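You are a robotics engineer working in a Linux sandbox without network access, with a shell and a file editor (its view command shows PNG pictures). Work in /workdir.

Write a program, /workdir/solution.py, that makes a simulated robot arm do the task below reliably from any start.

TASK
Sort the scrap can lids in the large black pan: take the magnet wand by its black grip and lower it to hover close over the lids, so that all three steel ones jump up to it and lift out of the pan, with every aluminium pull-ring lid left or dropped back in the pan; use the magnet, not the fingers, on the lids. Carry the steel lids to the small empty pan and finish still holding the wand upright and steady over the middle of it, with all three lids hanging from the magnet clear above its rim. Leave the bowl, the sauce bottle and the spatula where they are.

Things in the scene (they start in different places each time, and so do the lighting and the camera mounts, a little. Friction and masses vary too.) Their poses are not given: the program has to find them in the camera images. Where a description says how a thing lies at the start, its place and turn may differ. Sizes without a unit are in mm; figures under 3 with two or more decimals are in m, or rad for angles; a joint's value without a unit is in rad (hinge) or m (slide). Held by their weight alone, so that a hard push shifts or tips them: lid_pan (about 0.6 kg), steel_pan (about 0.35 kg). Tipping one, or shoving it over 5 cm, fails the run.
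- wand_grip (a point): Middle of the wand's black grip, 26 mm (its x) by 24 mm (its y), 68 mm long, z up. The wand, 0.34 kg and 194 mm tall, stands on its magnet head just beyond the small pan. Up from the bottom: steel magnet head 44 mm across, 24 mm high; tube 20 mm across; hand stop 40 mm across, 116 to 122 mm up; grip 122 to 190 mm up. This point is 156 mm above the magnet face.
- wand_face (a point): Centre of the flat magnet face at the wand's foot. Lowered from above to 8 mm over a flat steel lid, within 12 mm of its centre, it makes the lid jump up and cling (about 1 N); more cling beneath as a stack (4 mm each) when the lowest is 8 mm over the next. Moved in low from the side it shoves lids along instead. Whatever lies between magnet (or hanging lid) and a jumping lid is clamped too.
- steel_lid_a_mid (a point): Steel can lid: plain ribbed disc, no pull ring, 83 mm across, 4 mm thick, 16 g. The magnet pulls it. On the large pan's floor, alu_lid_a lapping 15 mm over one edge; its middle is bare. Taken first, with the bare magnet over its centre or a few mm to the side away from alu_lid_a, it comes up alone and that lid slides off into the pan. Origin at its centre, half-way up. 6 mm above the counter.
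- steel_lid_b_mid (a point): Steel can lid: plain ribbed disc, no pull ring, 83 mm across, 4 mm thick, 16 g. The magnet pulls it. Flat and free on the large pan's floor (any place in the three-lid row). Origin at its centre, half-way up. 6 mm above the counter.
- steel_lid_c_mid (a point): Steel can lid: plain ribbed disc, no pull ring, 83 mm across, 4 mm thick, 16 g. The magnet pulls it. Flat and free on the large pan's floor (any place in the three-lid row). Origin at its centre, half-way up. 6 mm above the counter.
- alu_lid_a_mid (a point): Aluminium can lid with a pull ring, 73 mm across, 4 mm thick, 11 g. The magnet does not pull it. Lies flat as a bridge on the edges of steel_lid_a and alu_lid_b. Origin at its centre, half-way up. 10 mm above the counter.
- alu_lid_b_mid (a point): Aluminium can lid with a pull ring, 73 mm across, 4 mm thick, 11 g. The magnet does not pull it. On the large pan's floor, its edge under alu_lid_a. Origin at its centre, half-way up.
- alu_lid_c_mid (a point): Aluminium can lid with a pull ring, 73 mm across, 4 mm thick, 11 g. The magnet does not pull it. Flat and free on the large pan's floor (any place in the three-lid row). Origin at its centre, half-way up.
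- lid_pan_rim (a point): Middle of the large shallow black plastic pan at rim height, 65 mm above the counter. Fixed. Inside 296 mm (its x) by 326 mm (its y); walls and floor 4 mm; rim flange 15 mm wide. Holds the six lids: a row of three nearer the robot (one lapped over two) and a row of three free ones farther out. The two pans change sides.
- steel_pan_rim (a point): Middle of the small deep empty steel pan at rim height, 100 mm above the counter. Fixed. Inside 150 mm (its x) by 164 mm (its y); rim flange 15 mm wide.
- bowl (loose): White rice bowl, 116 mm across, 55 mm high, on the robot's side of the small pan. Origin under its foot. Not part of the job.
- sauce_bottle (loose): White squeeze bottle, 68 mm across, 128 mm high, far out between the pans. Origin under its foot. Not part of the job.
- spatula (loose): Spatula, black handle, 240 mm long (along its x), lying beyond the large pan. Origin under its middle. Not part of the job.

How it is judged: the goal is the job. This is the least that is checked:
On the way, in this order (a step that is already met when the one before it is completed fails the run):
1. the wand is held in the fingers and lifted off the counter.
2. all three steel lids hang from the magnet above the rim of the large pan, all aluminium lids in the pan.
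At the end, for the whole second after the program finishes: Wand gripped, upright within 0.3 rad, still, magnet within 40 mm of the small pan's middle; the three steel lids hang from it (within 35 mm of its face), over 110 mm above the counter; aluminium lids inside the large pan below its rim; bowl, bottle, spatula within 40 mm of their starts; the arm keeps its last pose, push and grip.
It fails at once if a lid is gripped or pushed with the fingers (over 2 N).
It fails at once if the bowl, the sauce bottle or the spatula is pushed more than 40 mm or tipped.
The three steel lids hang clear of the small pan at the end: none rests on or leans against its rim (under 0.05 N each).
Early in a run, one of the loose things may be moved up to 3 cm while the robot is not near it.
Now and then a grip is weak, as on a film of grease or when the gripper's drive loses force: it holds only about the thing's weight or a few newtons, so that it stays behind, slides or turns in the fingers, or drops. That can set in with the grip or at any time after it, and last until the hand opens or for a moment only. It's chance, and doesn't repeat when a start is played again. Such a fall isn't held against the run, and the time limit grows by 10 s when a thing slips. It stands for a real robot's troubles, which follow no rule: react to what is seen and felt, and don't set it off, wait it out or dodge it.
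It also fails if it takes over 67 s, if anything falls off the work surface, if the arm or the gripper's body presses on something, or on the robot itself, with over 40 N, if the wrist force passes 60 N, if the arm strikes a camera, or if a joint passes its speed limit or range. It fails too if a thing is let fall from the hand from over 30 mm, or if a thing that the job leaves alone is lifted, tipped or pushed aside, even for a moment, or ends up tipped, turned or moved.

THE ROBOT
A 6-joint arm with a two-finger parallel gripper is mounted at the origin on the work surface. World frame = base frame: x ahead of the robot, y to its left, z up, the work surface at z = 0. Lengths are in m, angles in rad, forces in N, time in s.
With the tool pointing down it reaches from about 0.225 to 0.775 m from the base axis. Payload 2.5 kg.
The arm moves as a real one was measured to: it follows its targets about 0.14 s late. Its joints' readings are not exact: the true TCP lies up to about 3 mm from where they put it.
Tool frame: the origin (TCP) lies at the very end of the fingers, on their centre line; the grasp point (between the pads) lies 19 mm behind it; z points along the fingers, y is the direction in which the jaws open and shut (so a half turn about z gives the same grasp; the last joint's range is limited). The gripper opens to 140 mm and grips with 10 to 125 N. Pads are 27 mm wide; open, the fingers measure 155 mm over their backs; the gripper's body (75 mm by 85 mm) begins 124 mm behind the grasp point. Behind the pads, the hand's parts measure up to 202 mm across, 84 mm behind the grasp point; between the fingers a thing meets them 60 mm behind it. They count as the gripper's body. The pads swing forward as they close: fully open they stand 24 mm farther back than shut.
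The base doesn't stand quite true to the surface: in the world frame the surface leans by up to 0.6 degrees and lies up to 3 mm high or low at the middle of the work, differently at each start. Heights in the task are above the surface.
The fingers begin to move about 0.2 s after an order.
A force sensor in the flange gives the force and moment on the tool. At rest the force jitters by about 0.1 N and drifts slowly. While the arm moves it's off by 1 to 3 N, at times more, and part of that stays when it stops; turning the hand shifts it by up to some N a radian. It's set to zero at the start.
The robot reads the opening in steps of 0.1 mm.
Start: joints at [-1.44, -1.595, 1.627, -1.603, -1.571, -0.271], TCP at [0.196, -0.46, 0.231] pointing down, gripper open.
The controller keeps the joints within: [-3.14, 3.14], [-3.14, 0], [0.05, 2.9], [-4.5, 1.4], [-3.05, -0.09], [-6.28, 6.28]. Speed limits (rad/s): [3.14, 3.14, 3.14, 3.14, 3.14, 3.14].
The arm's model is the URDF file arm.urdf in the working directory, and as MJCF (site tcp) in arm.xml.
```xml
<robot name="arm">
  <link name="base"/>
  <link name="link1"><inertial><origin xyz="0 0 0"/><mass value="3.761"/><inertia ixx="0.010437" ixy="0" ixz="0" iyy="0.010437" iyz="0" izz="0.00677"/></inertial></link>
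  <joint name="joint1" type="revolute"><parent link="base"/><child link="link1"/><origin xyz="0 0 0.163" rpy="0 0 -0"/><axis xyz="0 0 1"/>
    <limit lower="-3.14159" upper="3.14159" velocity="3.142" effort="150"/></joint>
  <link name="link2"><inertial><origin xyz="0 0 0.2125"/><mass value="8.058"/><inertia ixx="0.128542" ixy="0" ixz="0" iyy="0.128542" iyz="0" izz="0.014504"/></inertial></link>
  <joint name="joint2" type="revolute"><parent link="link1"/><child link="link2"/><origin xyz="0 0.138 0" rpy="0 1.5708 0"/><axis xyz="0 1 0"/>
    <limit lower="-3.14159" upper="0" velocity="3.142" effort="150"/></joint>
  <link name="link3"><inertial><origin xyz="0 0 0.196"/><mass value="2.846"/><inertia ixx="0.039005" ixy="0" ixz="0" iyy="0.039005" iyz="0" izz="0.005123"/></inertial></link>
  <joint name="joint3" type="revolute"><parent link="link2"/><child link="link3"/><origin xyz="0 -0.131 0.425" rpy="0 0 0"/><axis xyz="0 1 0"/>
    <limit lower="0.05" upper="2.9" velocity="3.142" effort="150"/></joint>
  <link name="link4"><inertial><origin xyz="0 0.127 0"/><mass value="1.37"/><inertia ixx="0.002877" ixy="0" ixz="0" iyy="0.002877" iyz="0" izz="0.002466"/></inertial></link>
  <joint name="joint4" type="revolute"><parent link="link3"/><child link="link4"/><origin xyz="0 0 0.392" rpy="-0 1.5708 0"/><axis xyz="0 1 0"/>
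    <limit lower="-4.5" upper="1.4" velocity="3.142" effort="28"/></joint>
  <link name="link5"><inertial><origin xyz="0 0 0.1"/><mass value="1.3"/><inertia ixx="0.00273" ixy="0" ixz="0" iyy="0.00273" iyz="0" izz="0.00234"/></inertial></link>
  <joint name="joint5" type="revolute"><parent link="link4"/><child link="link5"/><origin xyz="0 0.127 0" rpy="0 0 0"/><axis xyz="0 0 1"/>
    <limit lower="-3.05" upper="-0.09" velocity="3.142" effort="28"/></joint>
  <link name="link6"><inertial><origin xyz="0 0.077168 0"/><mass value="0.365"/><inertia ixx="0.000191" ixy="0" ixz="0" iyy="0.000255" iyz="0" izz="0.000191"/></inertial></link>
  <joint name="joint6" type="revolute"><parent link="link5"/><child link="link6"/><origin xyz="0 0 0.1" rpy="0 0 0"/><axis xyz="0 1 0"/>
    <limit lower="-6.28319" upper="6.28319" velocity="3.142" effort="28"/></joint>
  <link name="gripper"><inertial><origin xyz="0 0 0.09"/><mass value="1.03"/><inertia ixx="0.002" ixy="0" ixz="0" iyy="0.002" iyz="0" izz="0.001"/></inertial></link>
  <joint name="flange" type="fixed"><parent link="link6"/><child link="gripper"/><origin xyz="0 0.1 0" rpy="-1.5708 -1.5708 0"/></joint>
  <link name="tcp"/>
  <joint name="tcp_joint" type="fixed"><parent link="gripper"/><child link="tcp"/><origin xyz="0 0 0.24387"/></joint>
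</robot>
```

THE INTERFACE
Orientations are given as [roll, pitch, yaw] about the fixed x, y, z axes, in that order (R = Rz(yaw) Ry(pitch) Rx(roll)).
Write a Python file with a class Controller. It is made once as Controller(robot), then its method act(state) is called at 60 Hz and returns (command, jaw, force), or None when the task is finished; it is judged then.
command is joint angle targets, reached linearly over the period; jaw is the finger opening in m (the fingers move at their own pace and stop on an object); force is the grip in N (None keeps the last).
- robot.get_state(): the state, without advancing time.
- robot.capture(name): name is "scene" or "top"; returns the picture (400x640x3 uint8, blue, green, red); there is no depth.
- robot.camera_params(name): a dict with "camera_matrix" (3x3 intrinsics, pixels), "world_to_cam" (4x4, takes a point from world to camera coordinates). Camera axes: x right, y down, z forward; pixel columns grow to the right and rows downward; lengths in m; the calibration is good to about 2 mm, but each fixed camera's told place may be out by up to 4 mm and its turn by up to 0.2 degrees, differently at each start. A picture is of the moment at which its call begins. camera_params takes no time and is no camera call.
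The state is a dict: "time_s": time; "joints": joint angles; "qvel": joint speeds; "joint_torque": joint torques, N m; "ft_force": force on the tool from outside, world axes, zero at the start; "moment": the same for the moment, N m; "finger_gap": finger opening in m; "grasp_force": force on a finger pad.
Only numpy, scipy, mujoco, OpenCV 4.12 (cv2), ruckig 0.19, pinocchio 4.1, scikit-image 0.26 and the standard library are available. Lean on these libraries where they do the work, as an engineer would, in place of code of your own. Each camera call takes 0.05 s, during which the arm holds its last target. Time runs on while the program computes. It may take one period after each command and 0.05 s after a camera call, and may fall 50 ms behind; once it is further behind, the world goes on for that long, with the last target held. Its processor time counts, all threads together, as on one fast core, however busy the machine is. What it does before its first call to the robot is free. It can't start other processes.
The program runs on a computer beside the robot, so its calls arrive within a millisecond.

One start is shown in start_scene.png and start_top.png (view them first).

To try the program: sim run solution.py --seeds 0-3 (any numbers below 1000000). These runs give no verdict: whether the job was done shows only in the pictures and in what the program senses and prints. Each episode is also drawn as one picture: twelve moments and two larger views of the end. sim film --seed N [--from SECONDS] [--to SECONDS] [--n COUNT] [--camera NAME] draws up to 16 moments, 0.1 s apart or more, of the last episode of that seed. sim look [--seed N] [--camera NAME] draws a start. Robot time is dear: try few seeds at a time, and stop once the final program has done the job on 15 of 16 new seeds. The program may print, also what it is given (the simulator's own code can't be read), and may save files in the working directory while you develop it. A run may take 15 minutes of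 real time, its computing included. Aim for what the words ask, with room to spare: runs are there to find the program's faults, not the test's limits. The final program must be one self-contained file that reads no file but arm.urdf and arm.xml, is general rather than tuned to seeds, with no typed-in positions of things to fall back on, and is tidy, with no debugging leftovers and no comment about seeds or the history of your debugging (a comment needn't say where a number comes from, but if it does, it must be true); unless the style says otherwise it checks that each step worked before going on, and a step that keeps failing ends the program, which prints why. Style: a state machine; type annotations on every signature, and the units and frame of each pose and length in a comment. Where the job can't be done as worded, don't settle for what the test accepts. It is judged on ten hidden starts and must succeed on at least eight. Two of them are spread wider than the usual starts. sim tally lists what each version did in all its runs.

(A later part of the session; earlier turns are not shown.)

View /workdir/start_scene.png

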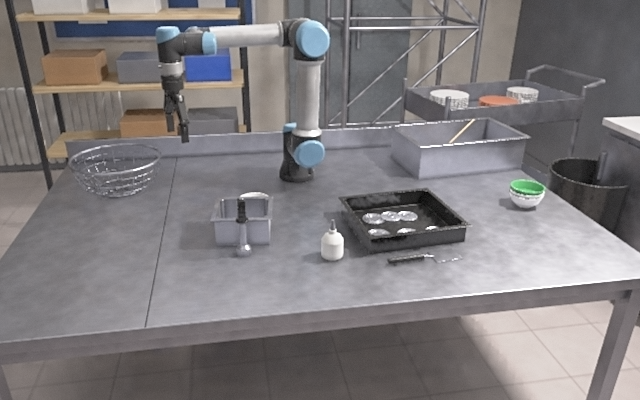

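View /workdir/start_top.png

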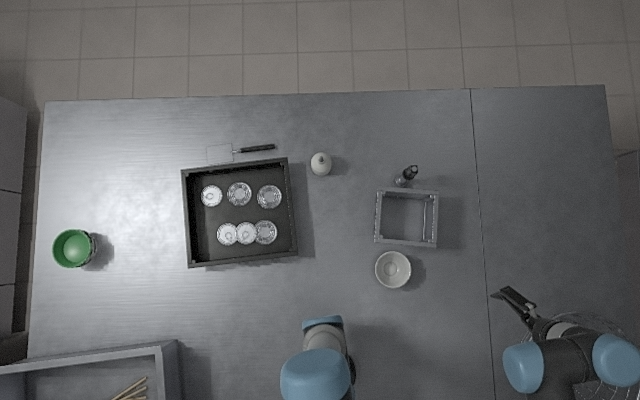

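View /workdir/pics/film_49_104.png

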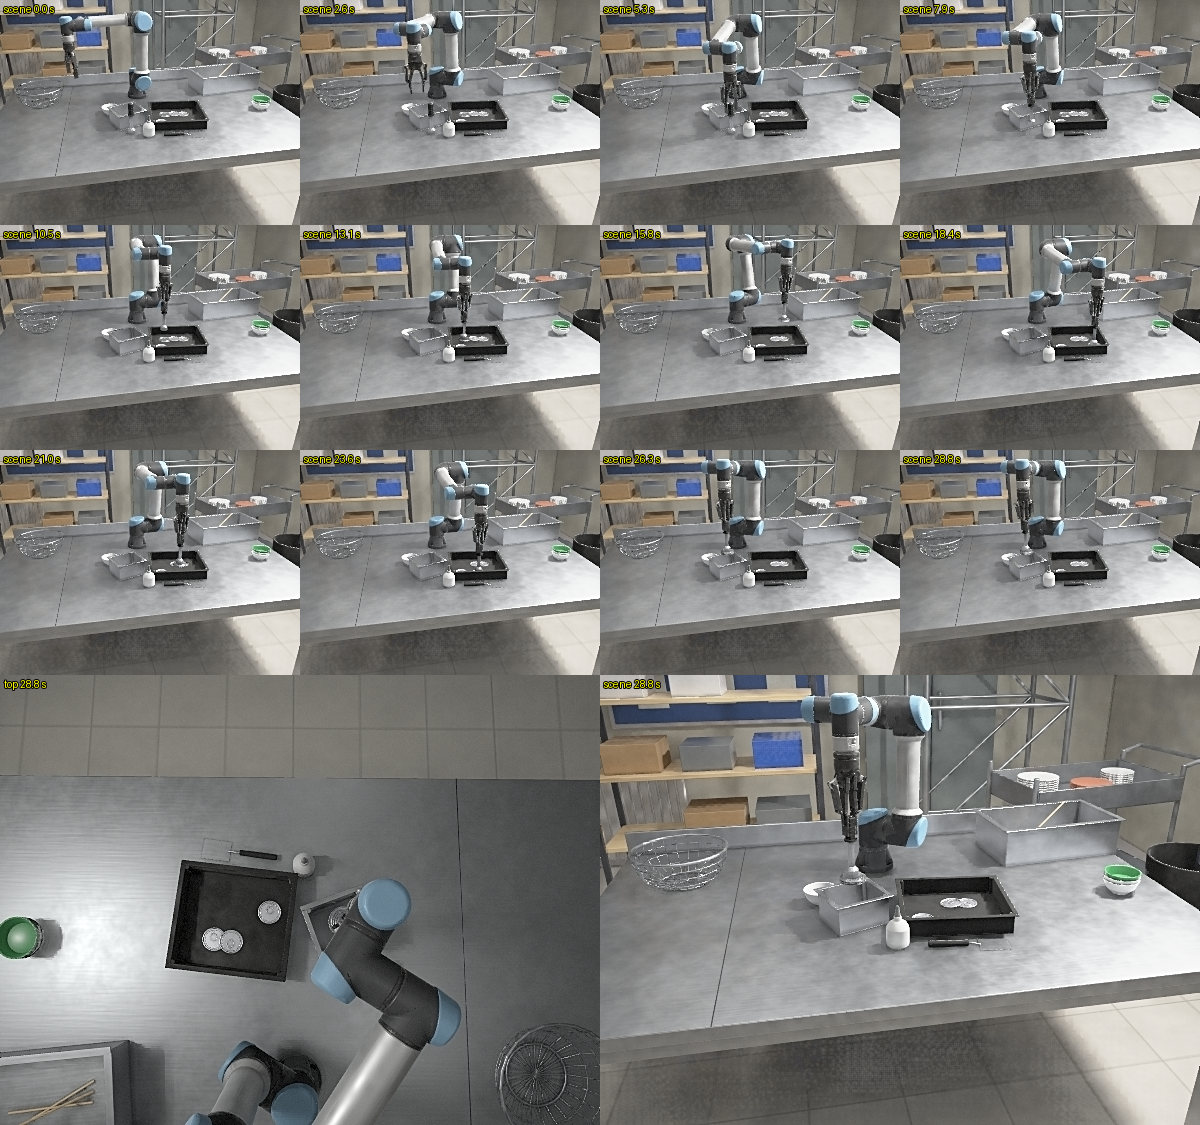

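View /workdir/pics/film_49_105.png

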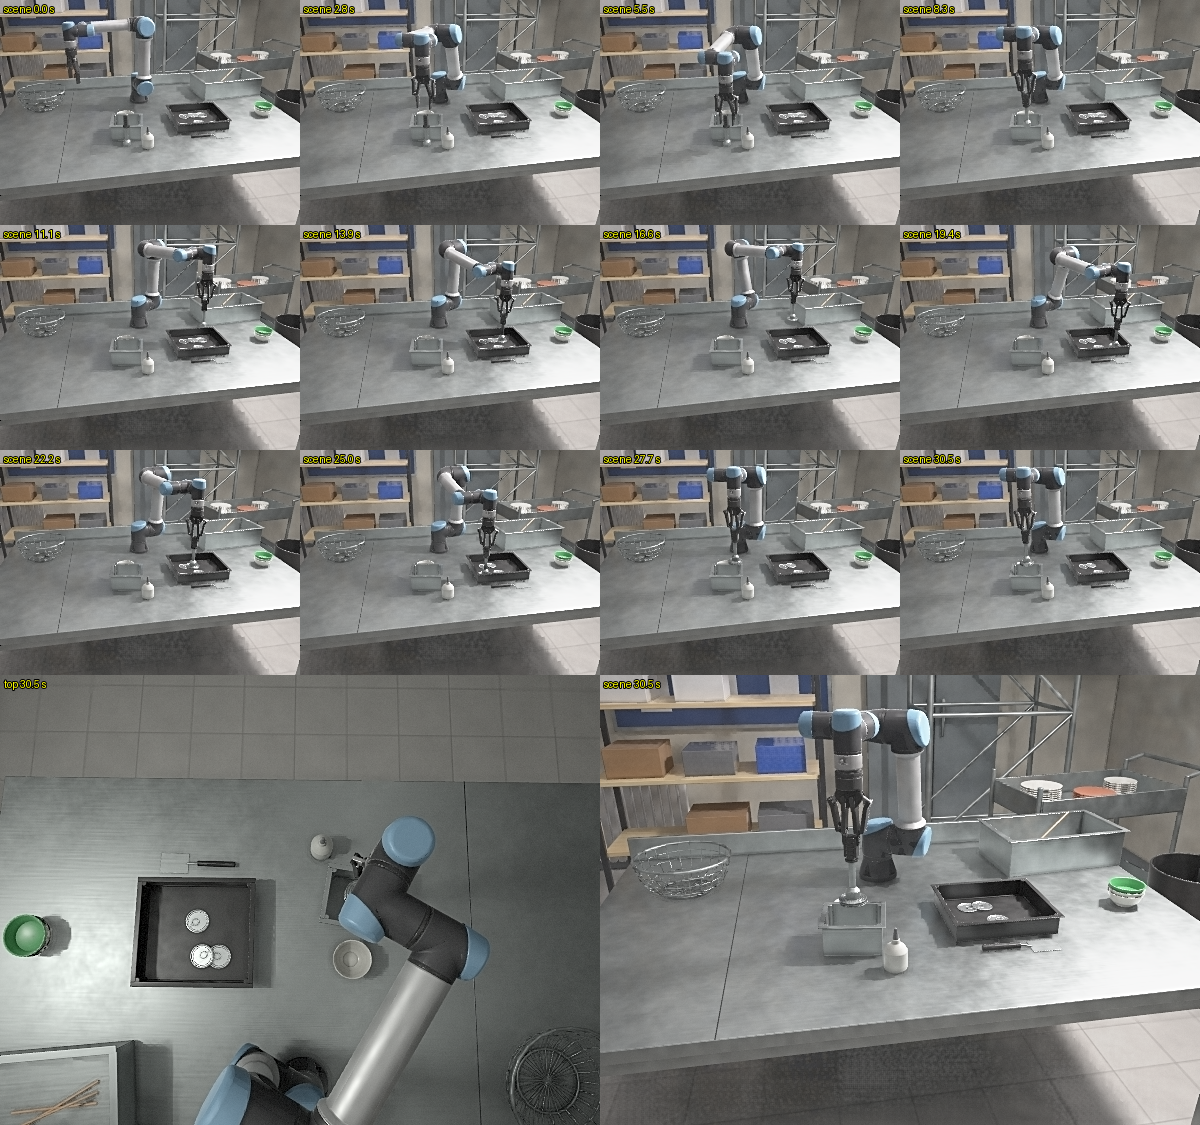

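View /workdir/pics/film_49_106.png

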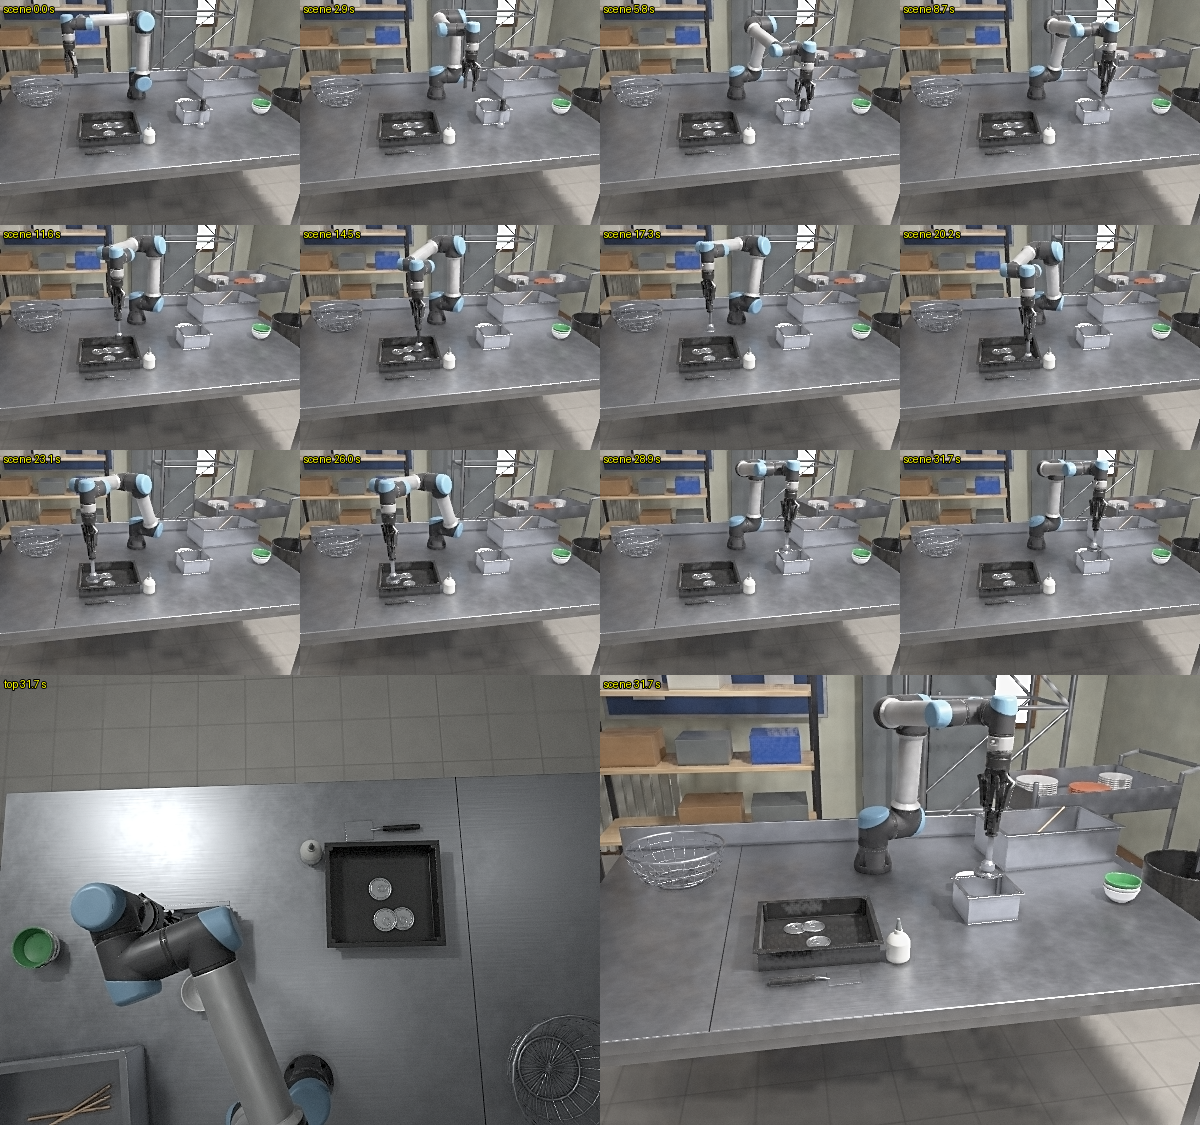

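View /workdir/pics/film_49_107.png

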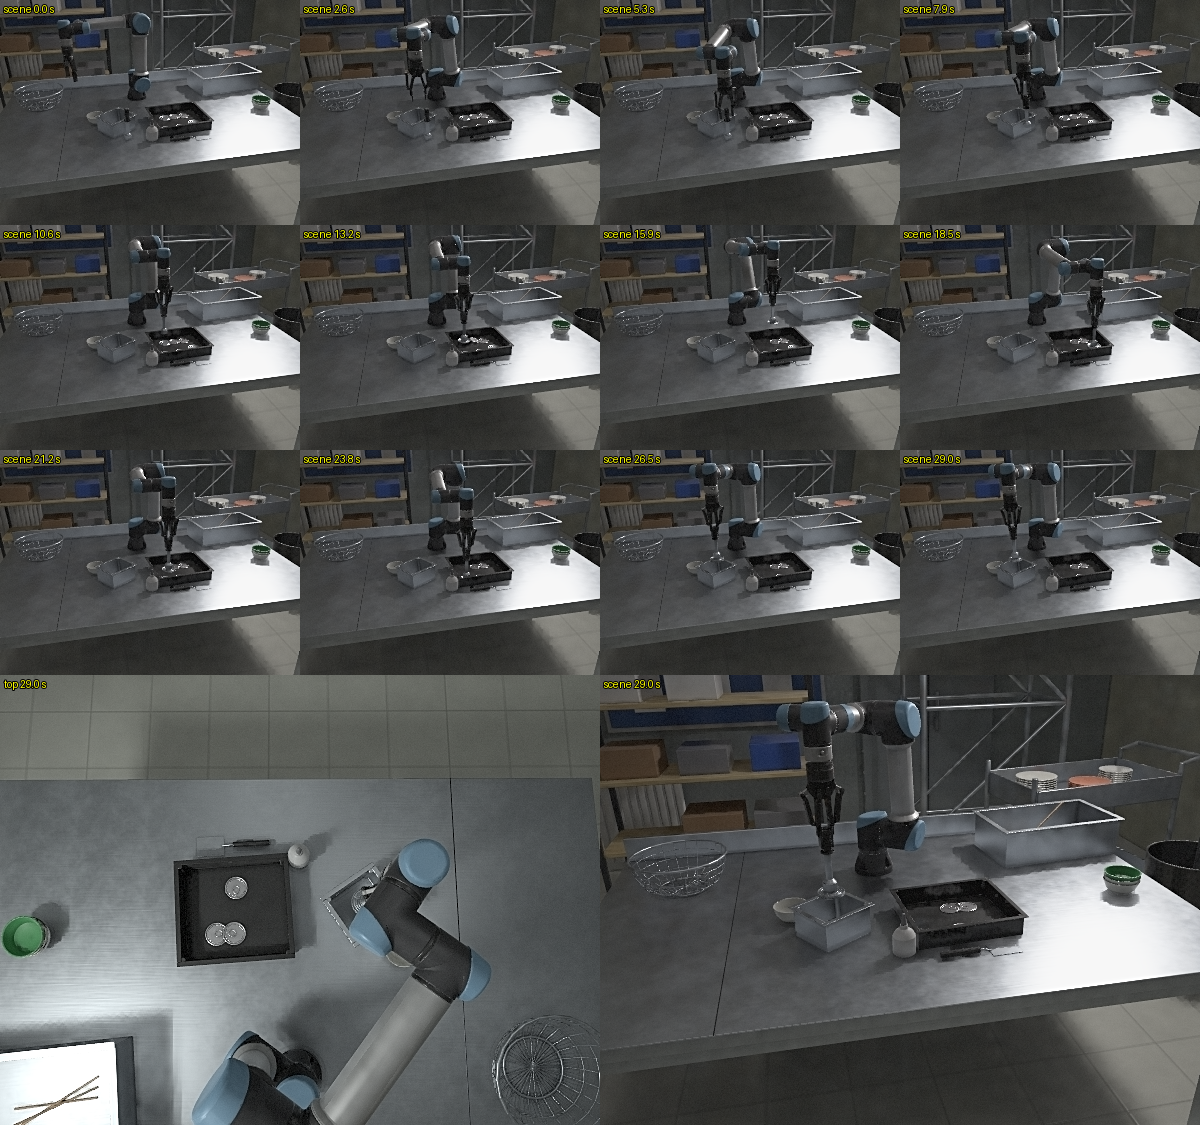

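```bash
cd /workdir && sim run solution.py --seeds 108-111 | cut -c1-300
```

```text
seed 108: ran (29.85 s, 1.12 s of it while the program computed)
  peaks (forces smoothed over 0.04 s; joint_speed as a share of its limit): {'wrist_N': 4.83, 'joint_speed': 0.32}
  printed:
     28.6 s  done: only aluminium is left in the large pan; holding over the small one
seed 109: ran (31.32 s, 1.19 s of it while the program computed)
  peaks (forces smoothed over 0.04 s; joint_speed as a share of its limit): {'wrist_N': 4.6, 'joint_speed': 0.48}
  printed:
     30.0 s  done: only aluminium is left in the large pan; holding over the small one
seed 110: ran (31.07 s, 1.18 s of it while the program computed)
  peaks (forces smoothed over 0.04 s; joint_speed as a share of its limit): {'wrist_N': 7.03, 'joint_speed': 0.46}
  printed:
     29.8 s  done: only aluminium is left in the large pan; holding over the small one
seed 111: ran (29.28 s, 1.17 s of it while the program computed)
  peaks (forces smoothed over 0.04 s; joint_speed as a share of its limit): {'wrist_N': 5.44, 'joint_speed': 0.41}
  printed:
     28.0 s  done: only aluminium is left in the large pan; holding over the small one
seed 108 drawn, picture: /workdir/pics/film_53_108.png
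seed 109 drawn, picture: /workdir/pics/film_53_109.png
seed 110 drawn, picture: /workdir/pics/film_53_110.png
seed 111 drawn, picture: /workdir/pics/film_53_111.png
4 run
```

View /workdir/pics/film_53_108.png

View /workdir/pics/film_53_109.png

View /workdir/pics/film_53_110.png

View /workdir/pics/film_53_111.png

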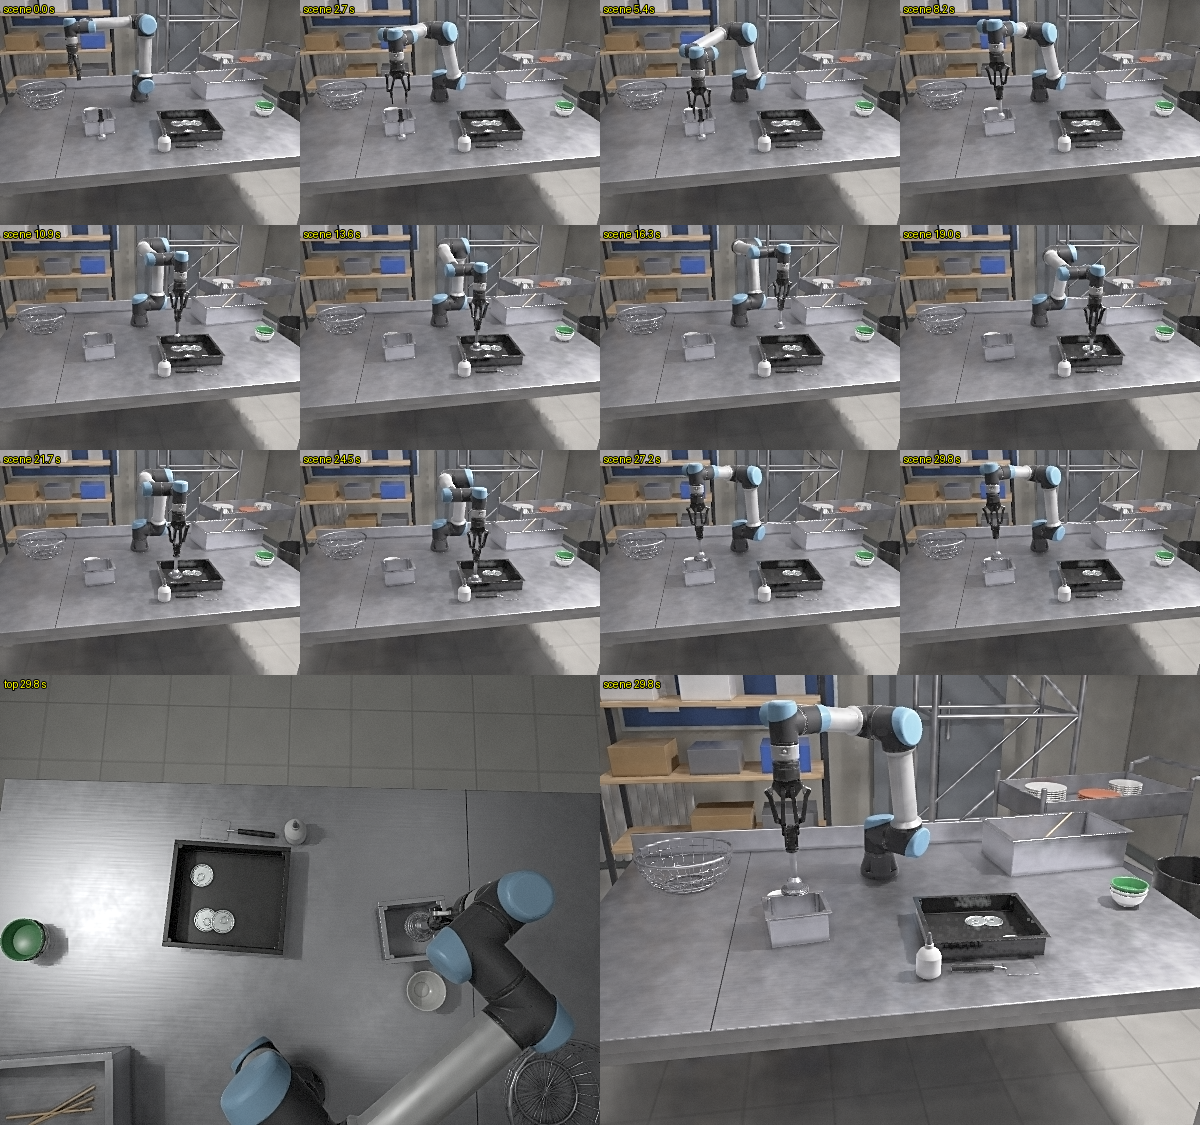

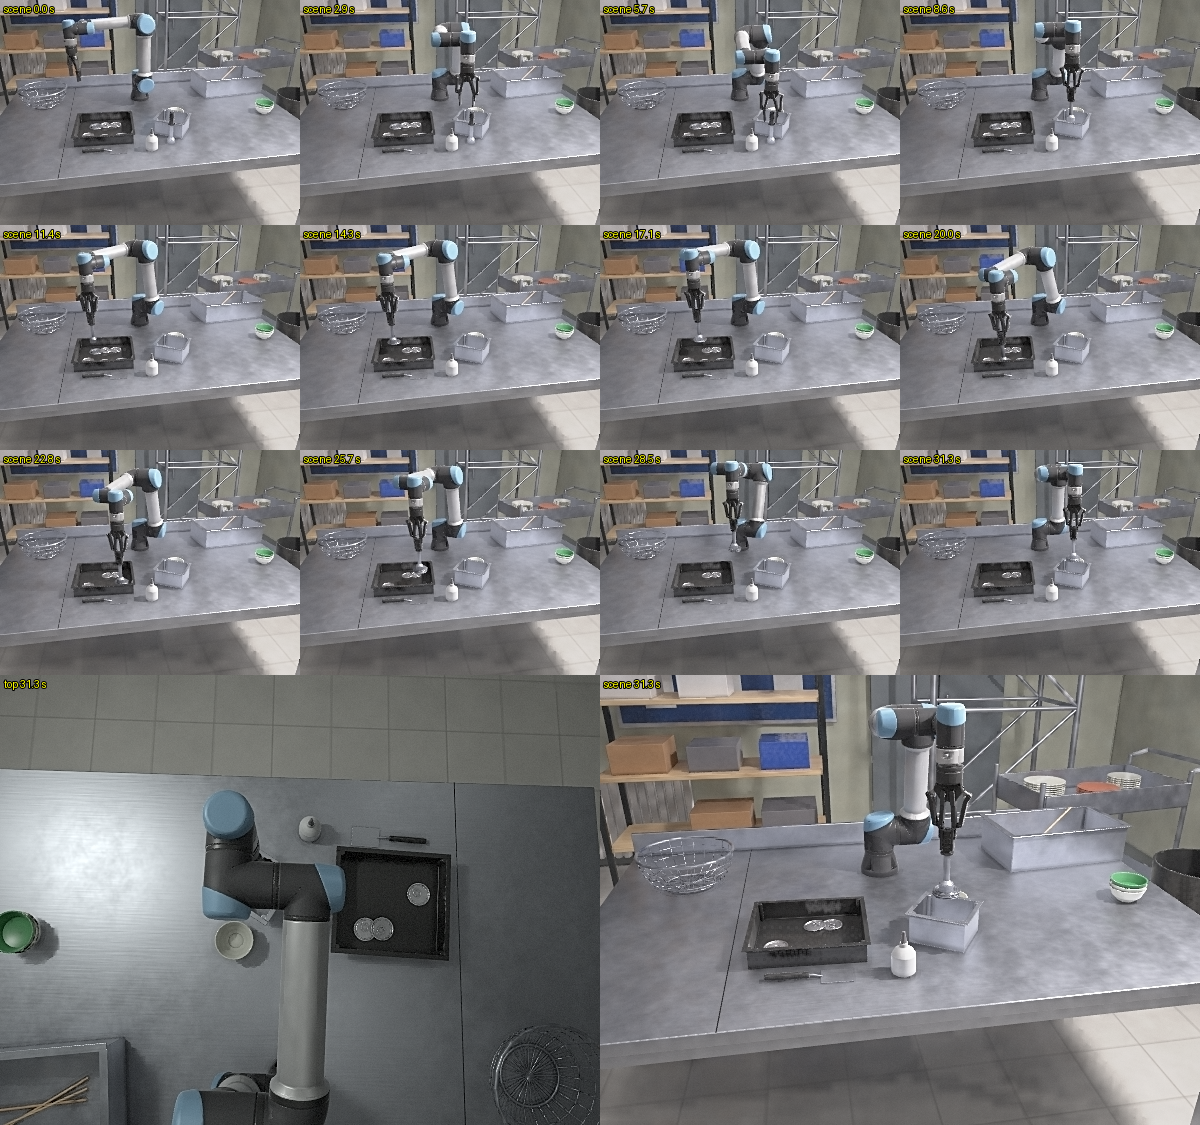

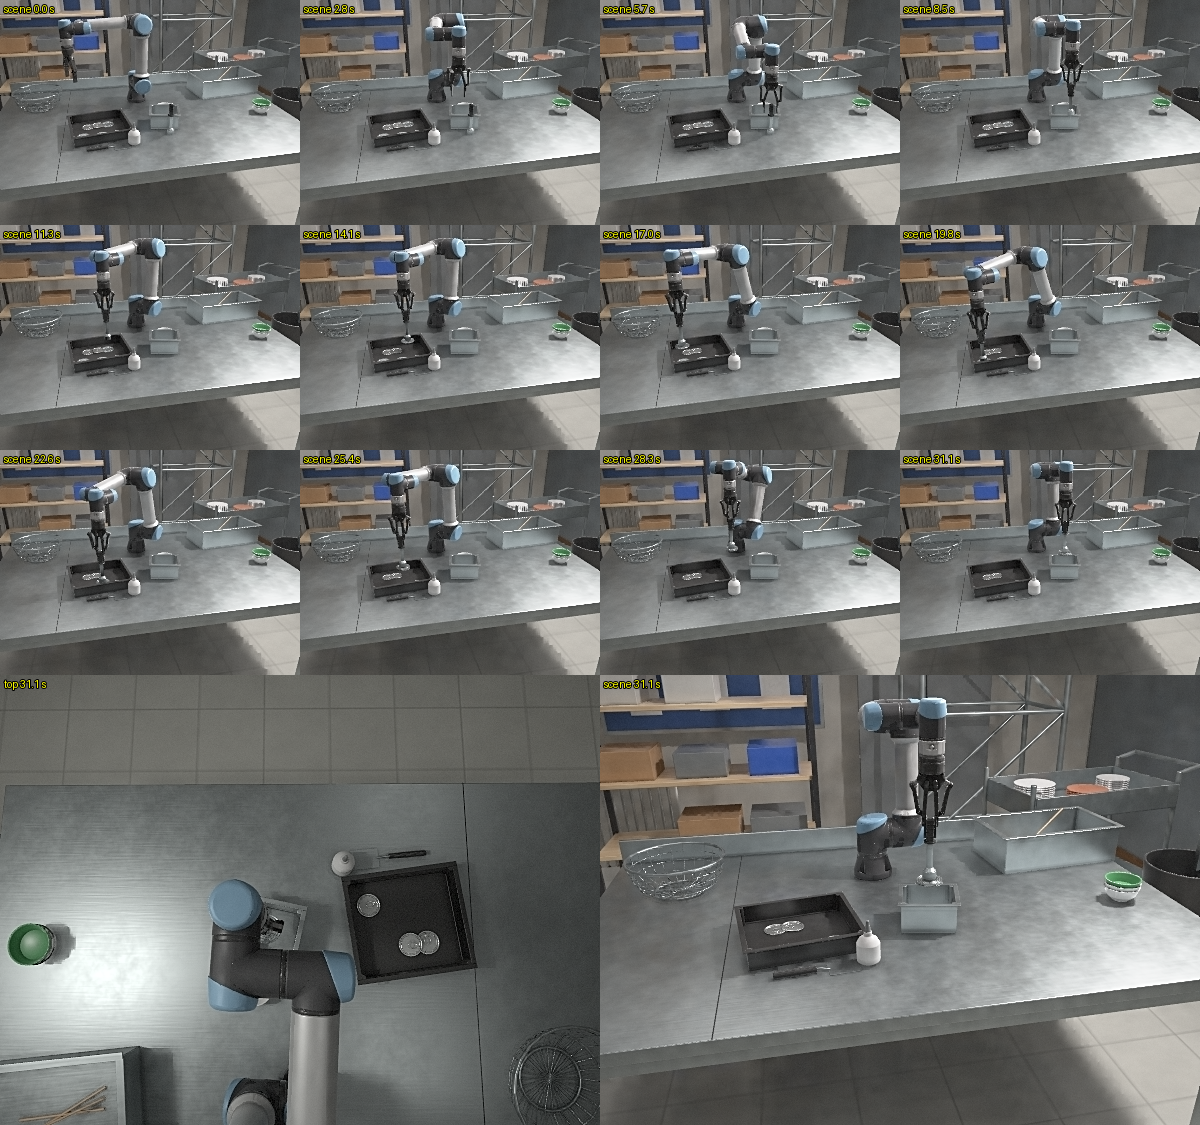

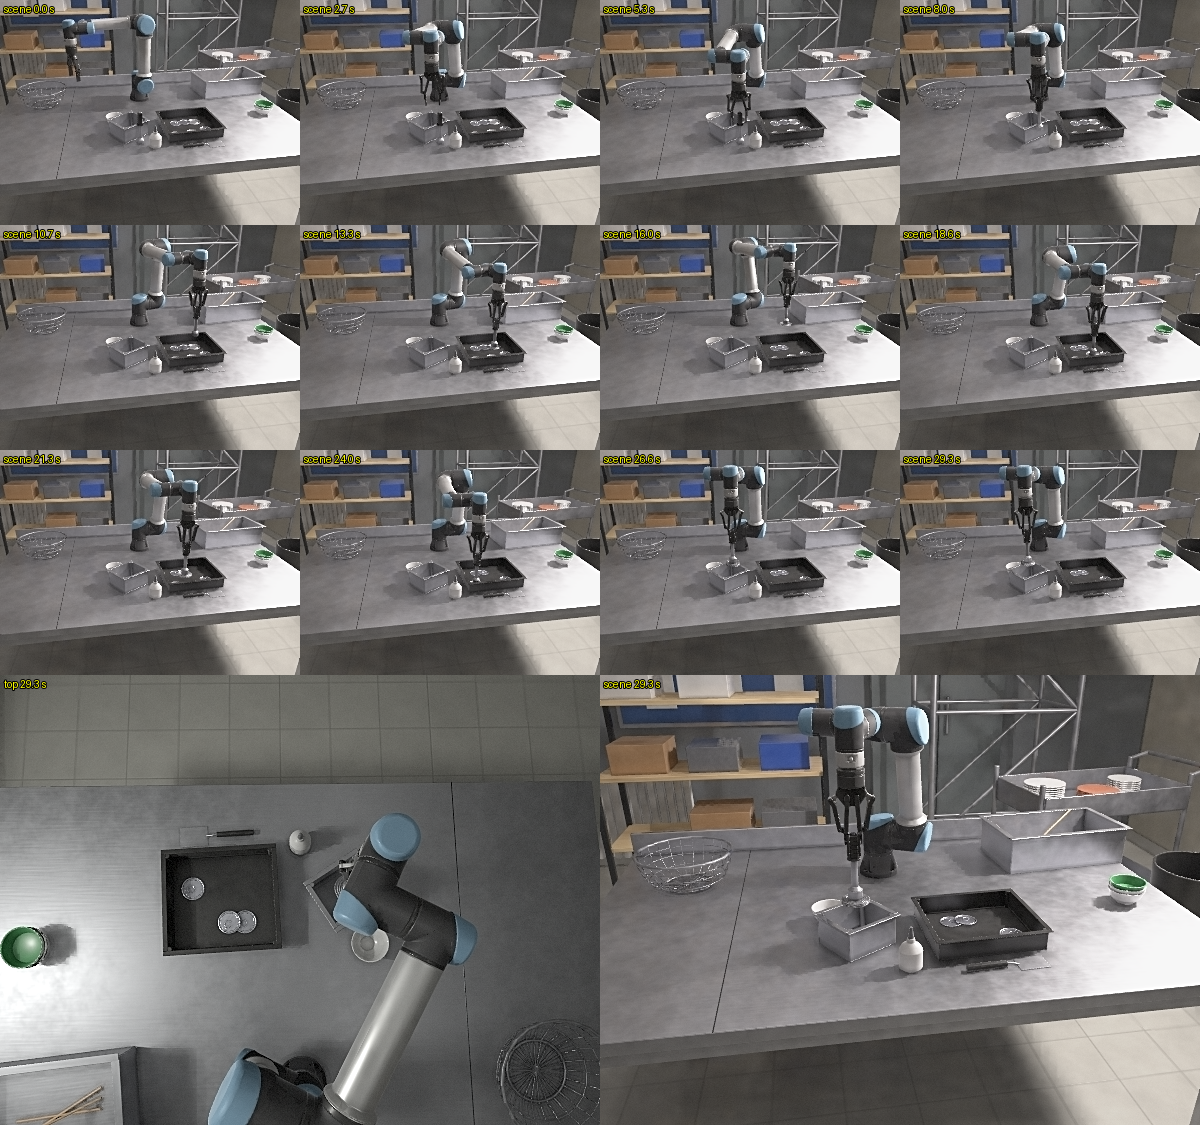

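```bash
cd /workdir && sim run solution.py --seeds 112-115 | cut -c1-300; sim tally | tail -5
```

```text
seed 112: ran (29.28 s, 1.08 s of it while the program computed)
  peaks (forces smoothed over 0.04 s; joint_speed as a share of its limit): {'wrist_N': 7.96, 'joint_speed': 0.32}
  printed:
     28.0 s  done: only aluminium is left in the large pan; holding over the small one
seed 113: ran (29.2 s, 1.07 s of it while the program computed)
  peaks (forces smoothed over 0.04 s; joint_speed as a share of its limit): {'wrist_N': 5.49, 'joint_speed': 0.42}
  printed:
     27.9 s  done: only aluminium is left in the large pan; holding over the small one
seed 114: ran (30.75 s, 1.22 s of it while the program computed)
  peaks (forces smoothed over 0.04 s; joint_speed as a share of its limit): {'wrist_N': 4.71, 'joint_speed': 0.48}
  printed:
     29.4 s  done: only aluminium is left in the large pan; holding over the small one
seed 115: ran (30.42 s, 1.06 s of it while the program computed)
  peaks (forces smoothed over 0.04 s; joint_speed as a share of its limit): {'wrist_N': 5.18, 'joint_speed': 0.46}
  printed:
     29.1 s  done: only aluminium is left in the large pan; holding over the small one
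seed 112 drawn, picture: /workdir/pics/film_57_112.png
seed 113 drawn, picture: /workdir/pics/film_57_113.png
seed 114 drawn, picture: /workdir/pics/film_57_114.png
seed 115 drawn, picture: /workdir/pics/film_57_115.png
4 run
version 20, dev.py: 1 runs, on seeds 1; peak wrist force 25 N, highest fall 62 mm, largest shift of a thing to be left alone 0 mm
version 21, dev.py: 1 runs, on seeds 4; peak wrist force 5 N, highest fall 8 mm, largest shift of a thing to be left alone 0 mm
version 22, dev.py: 1 runs, on seeds 25; peak wrist force 7 N, highest fall 7 mm, largest shift of a thing to be left alone 0 mm
version 23, dev.py: 1 runs, on seeds 25; peak wrist force 38 N, highest fall 10 mm, largest shift of a thing to be left alone 0 mm
version 24, solution.py as it stands: 16 runs, on seeds 100-115; peak wrist force 8 N, highest fall 10 mm, largest shift of a thing to be left alone 0 mm
```

View /workdir/pics/film_57_112.png

View /workdir/pics/film_57_113.png

View /workdir/pics/film_57_114.png

View /workdir/pics/film_57_115.png

```bash
cd /workdir && md5sum solution.py; grep -n -i -E "seed|debug|pickle|open\(|print\(" solution.py
```

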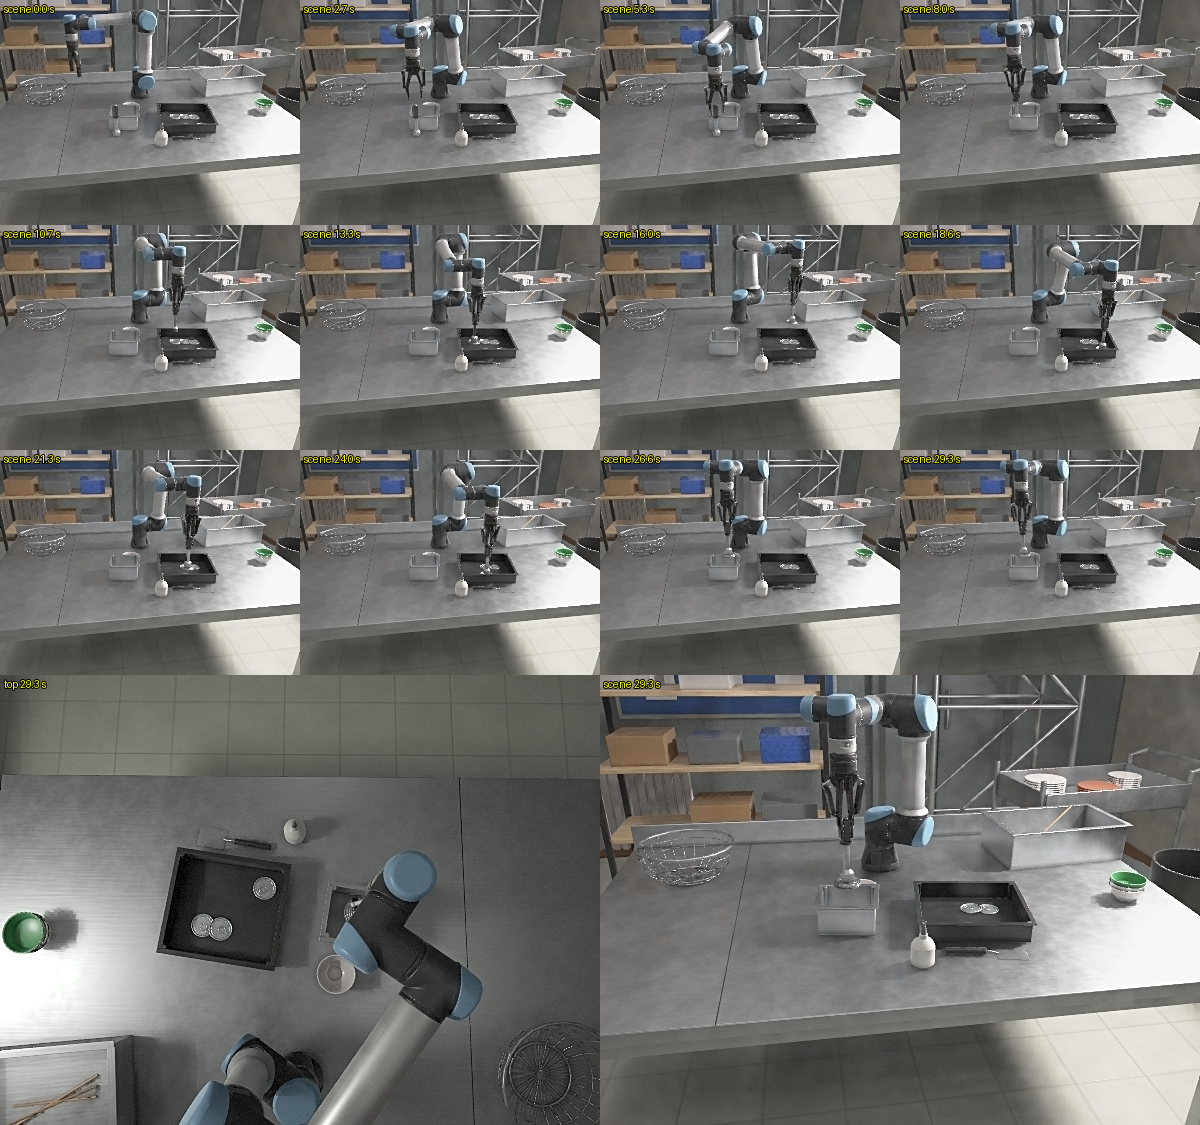

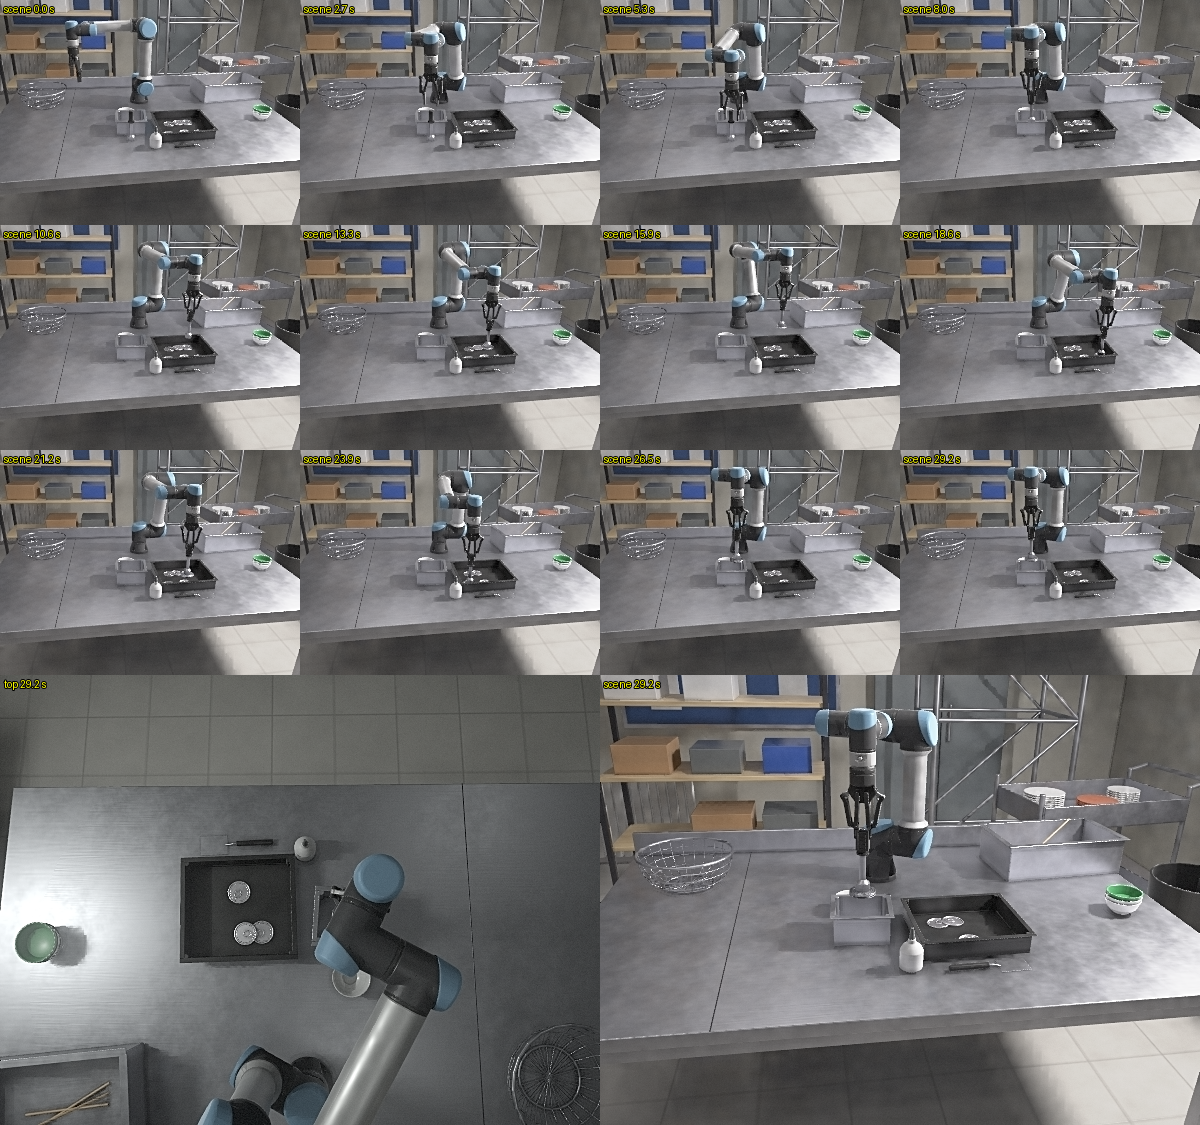

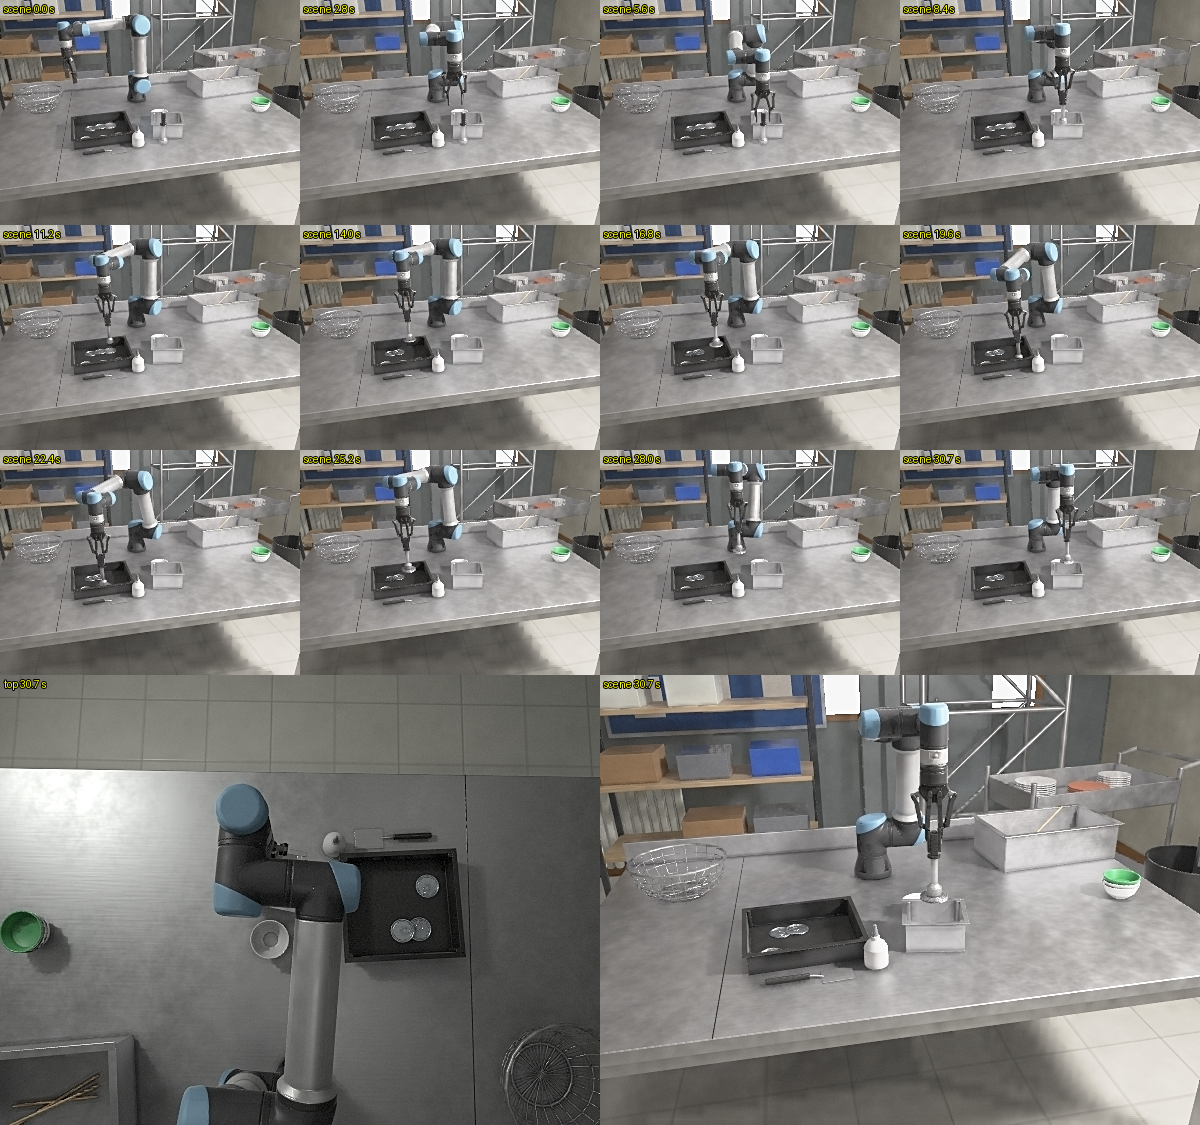

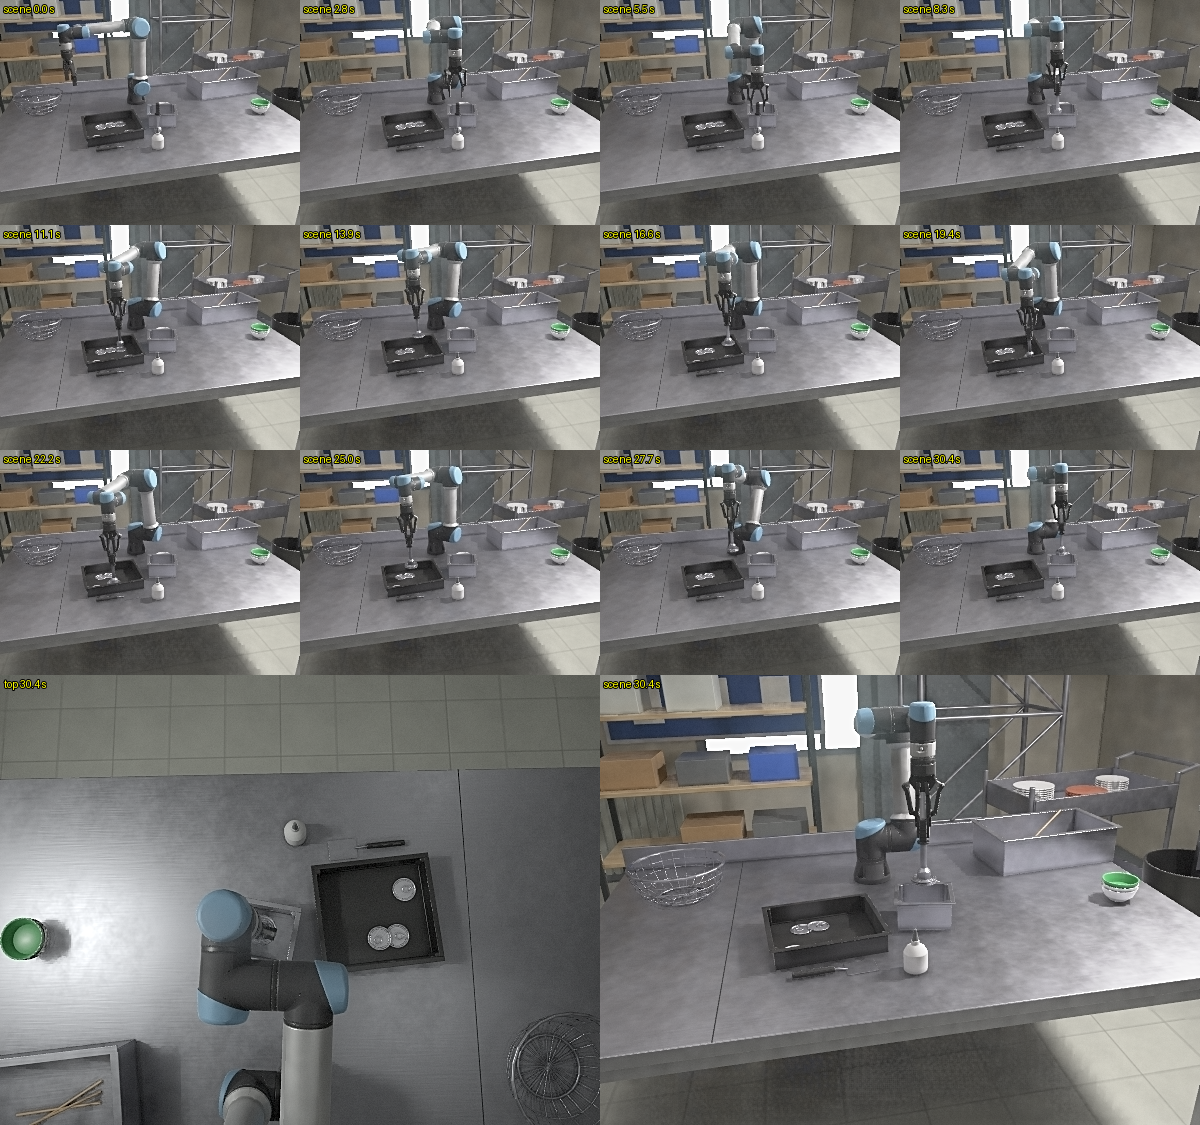

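```text
f2c333dd5b281d27c836467bbaf682aa  solution.py
650:        print(f"{self.robot.get_state()['time_s']:5.1f} s  {text}")
```

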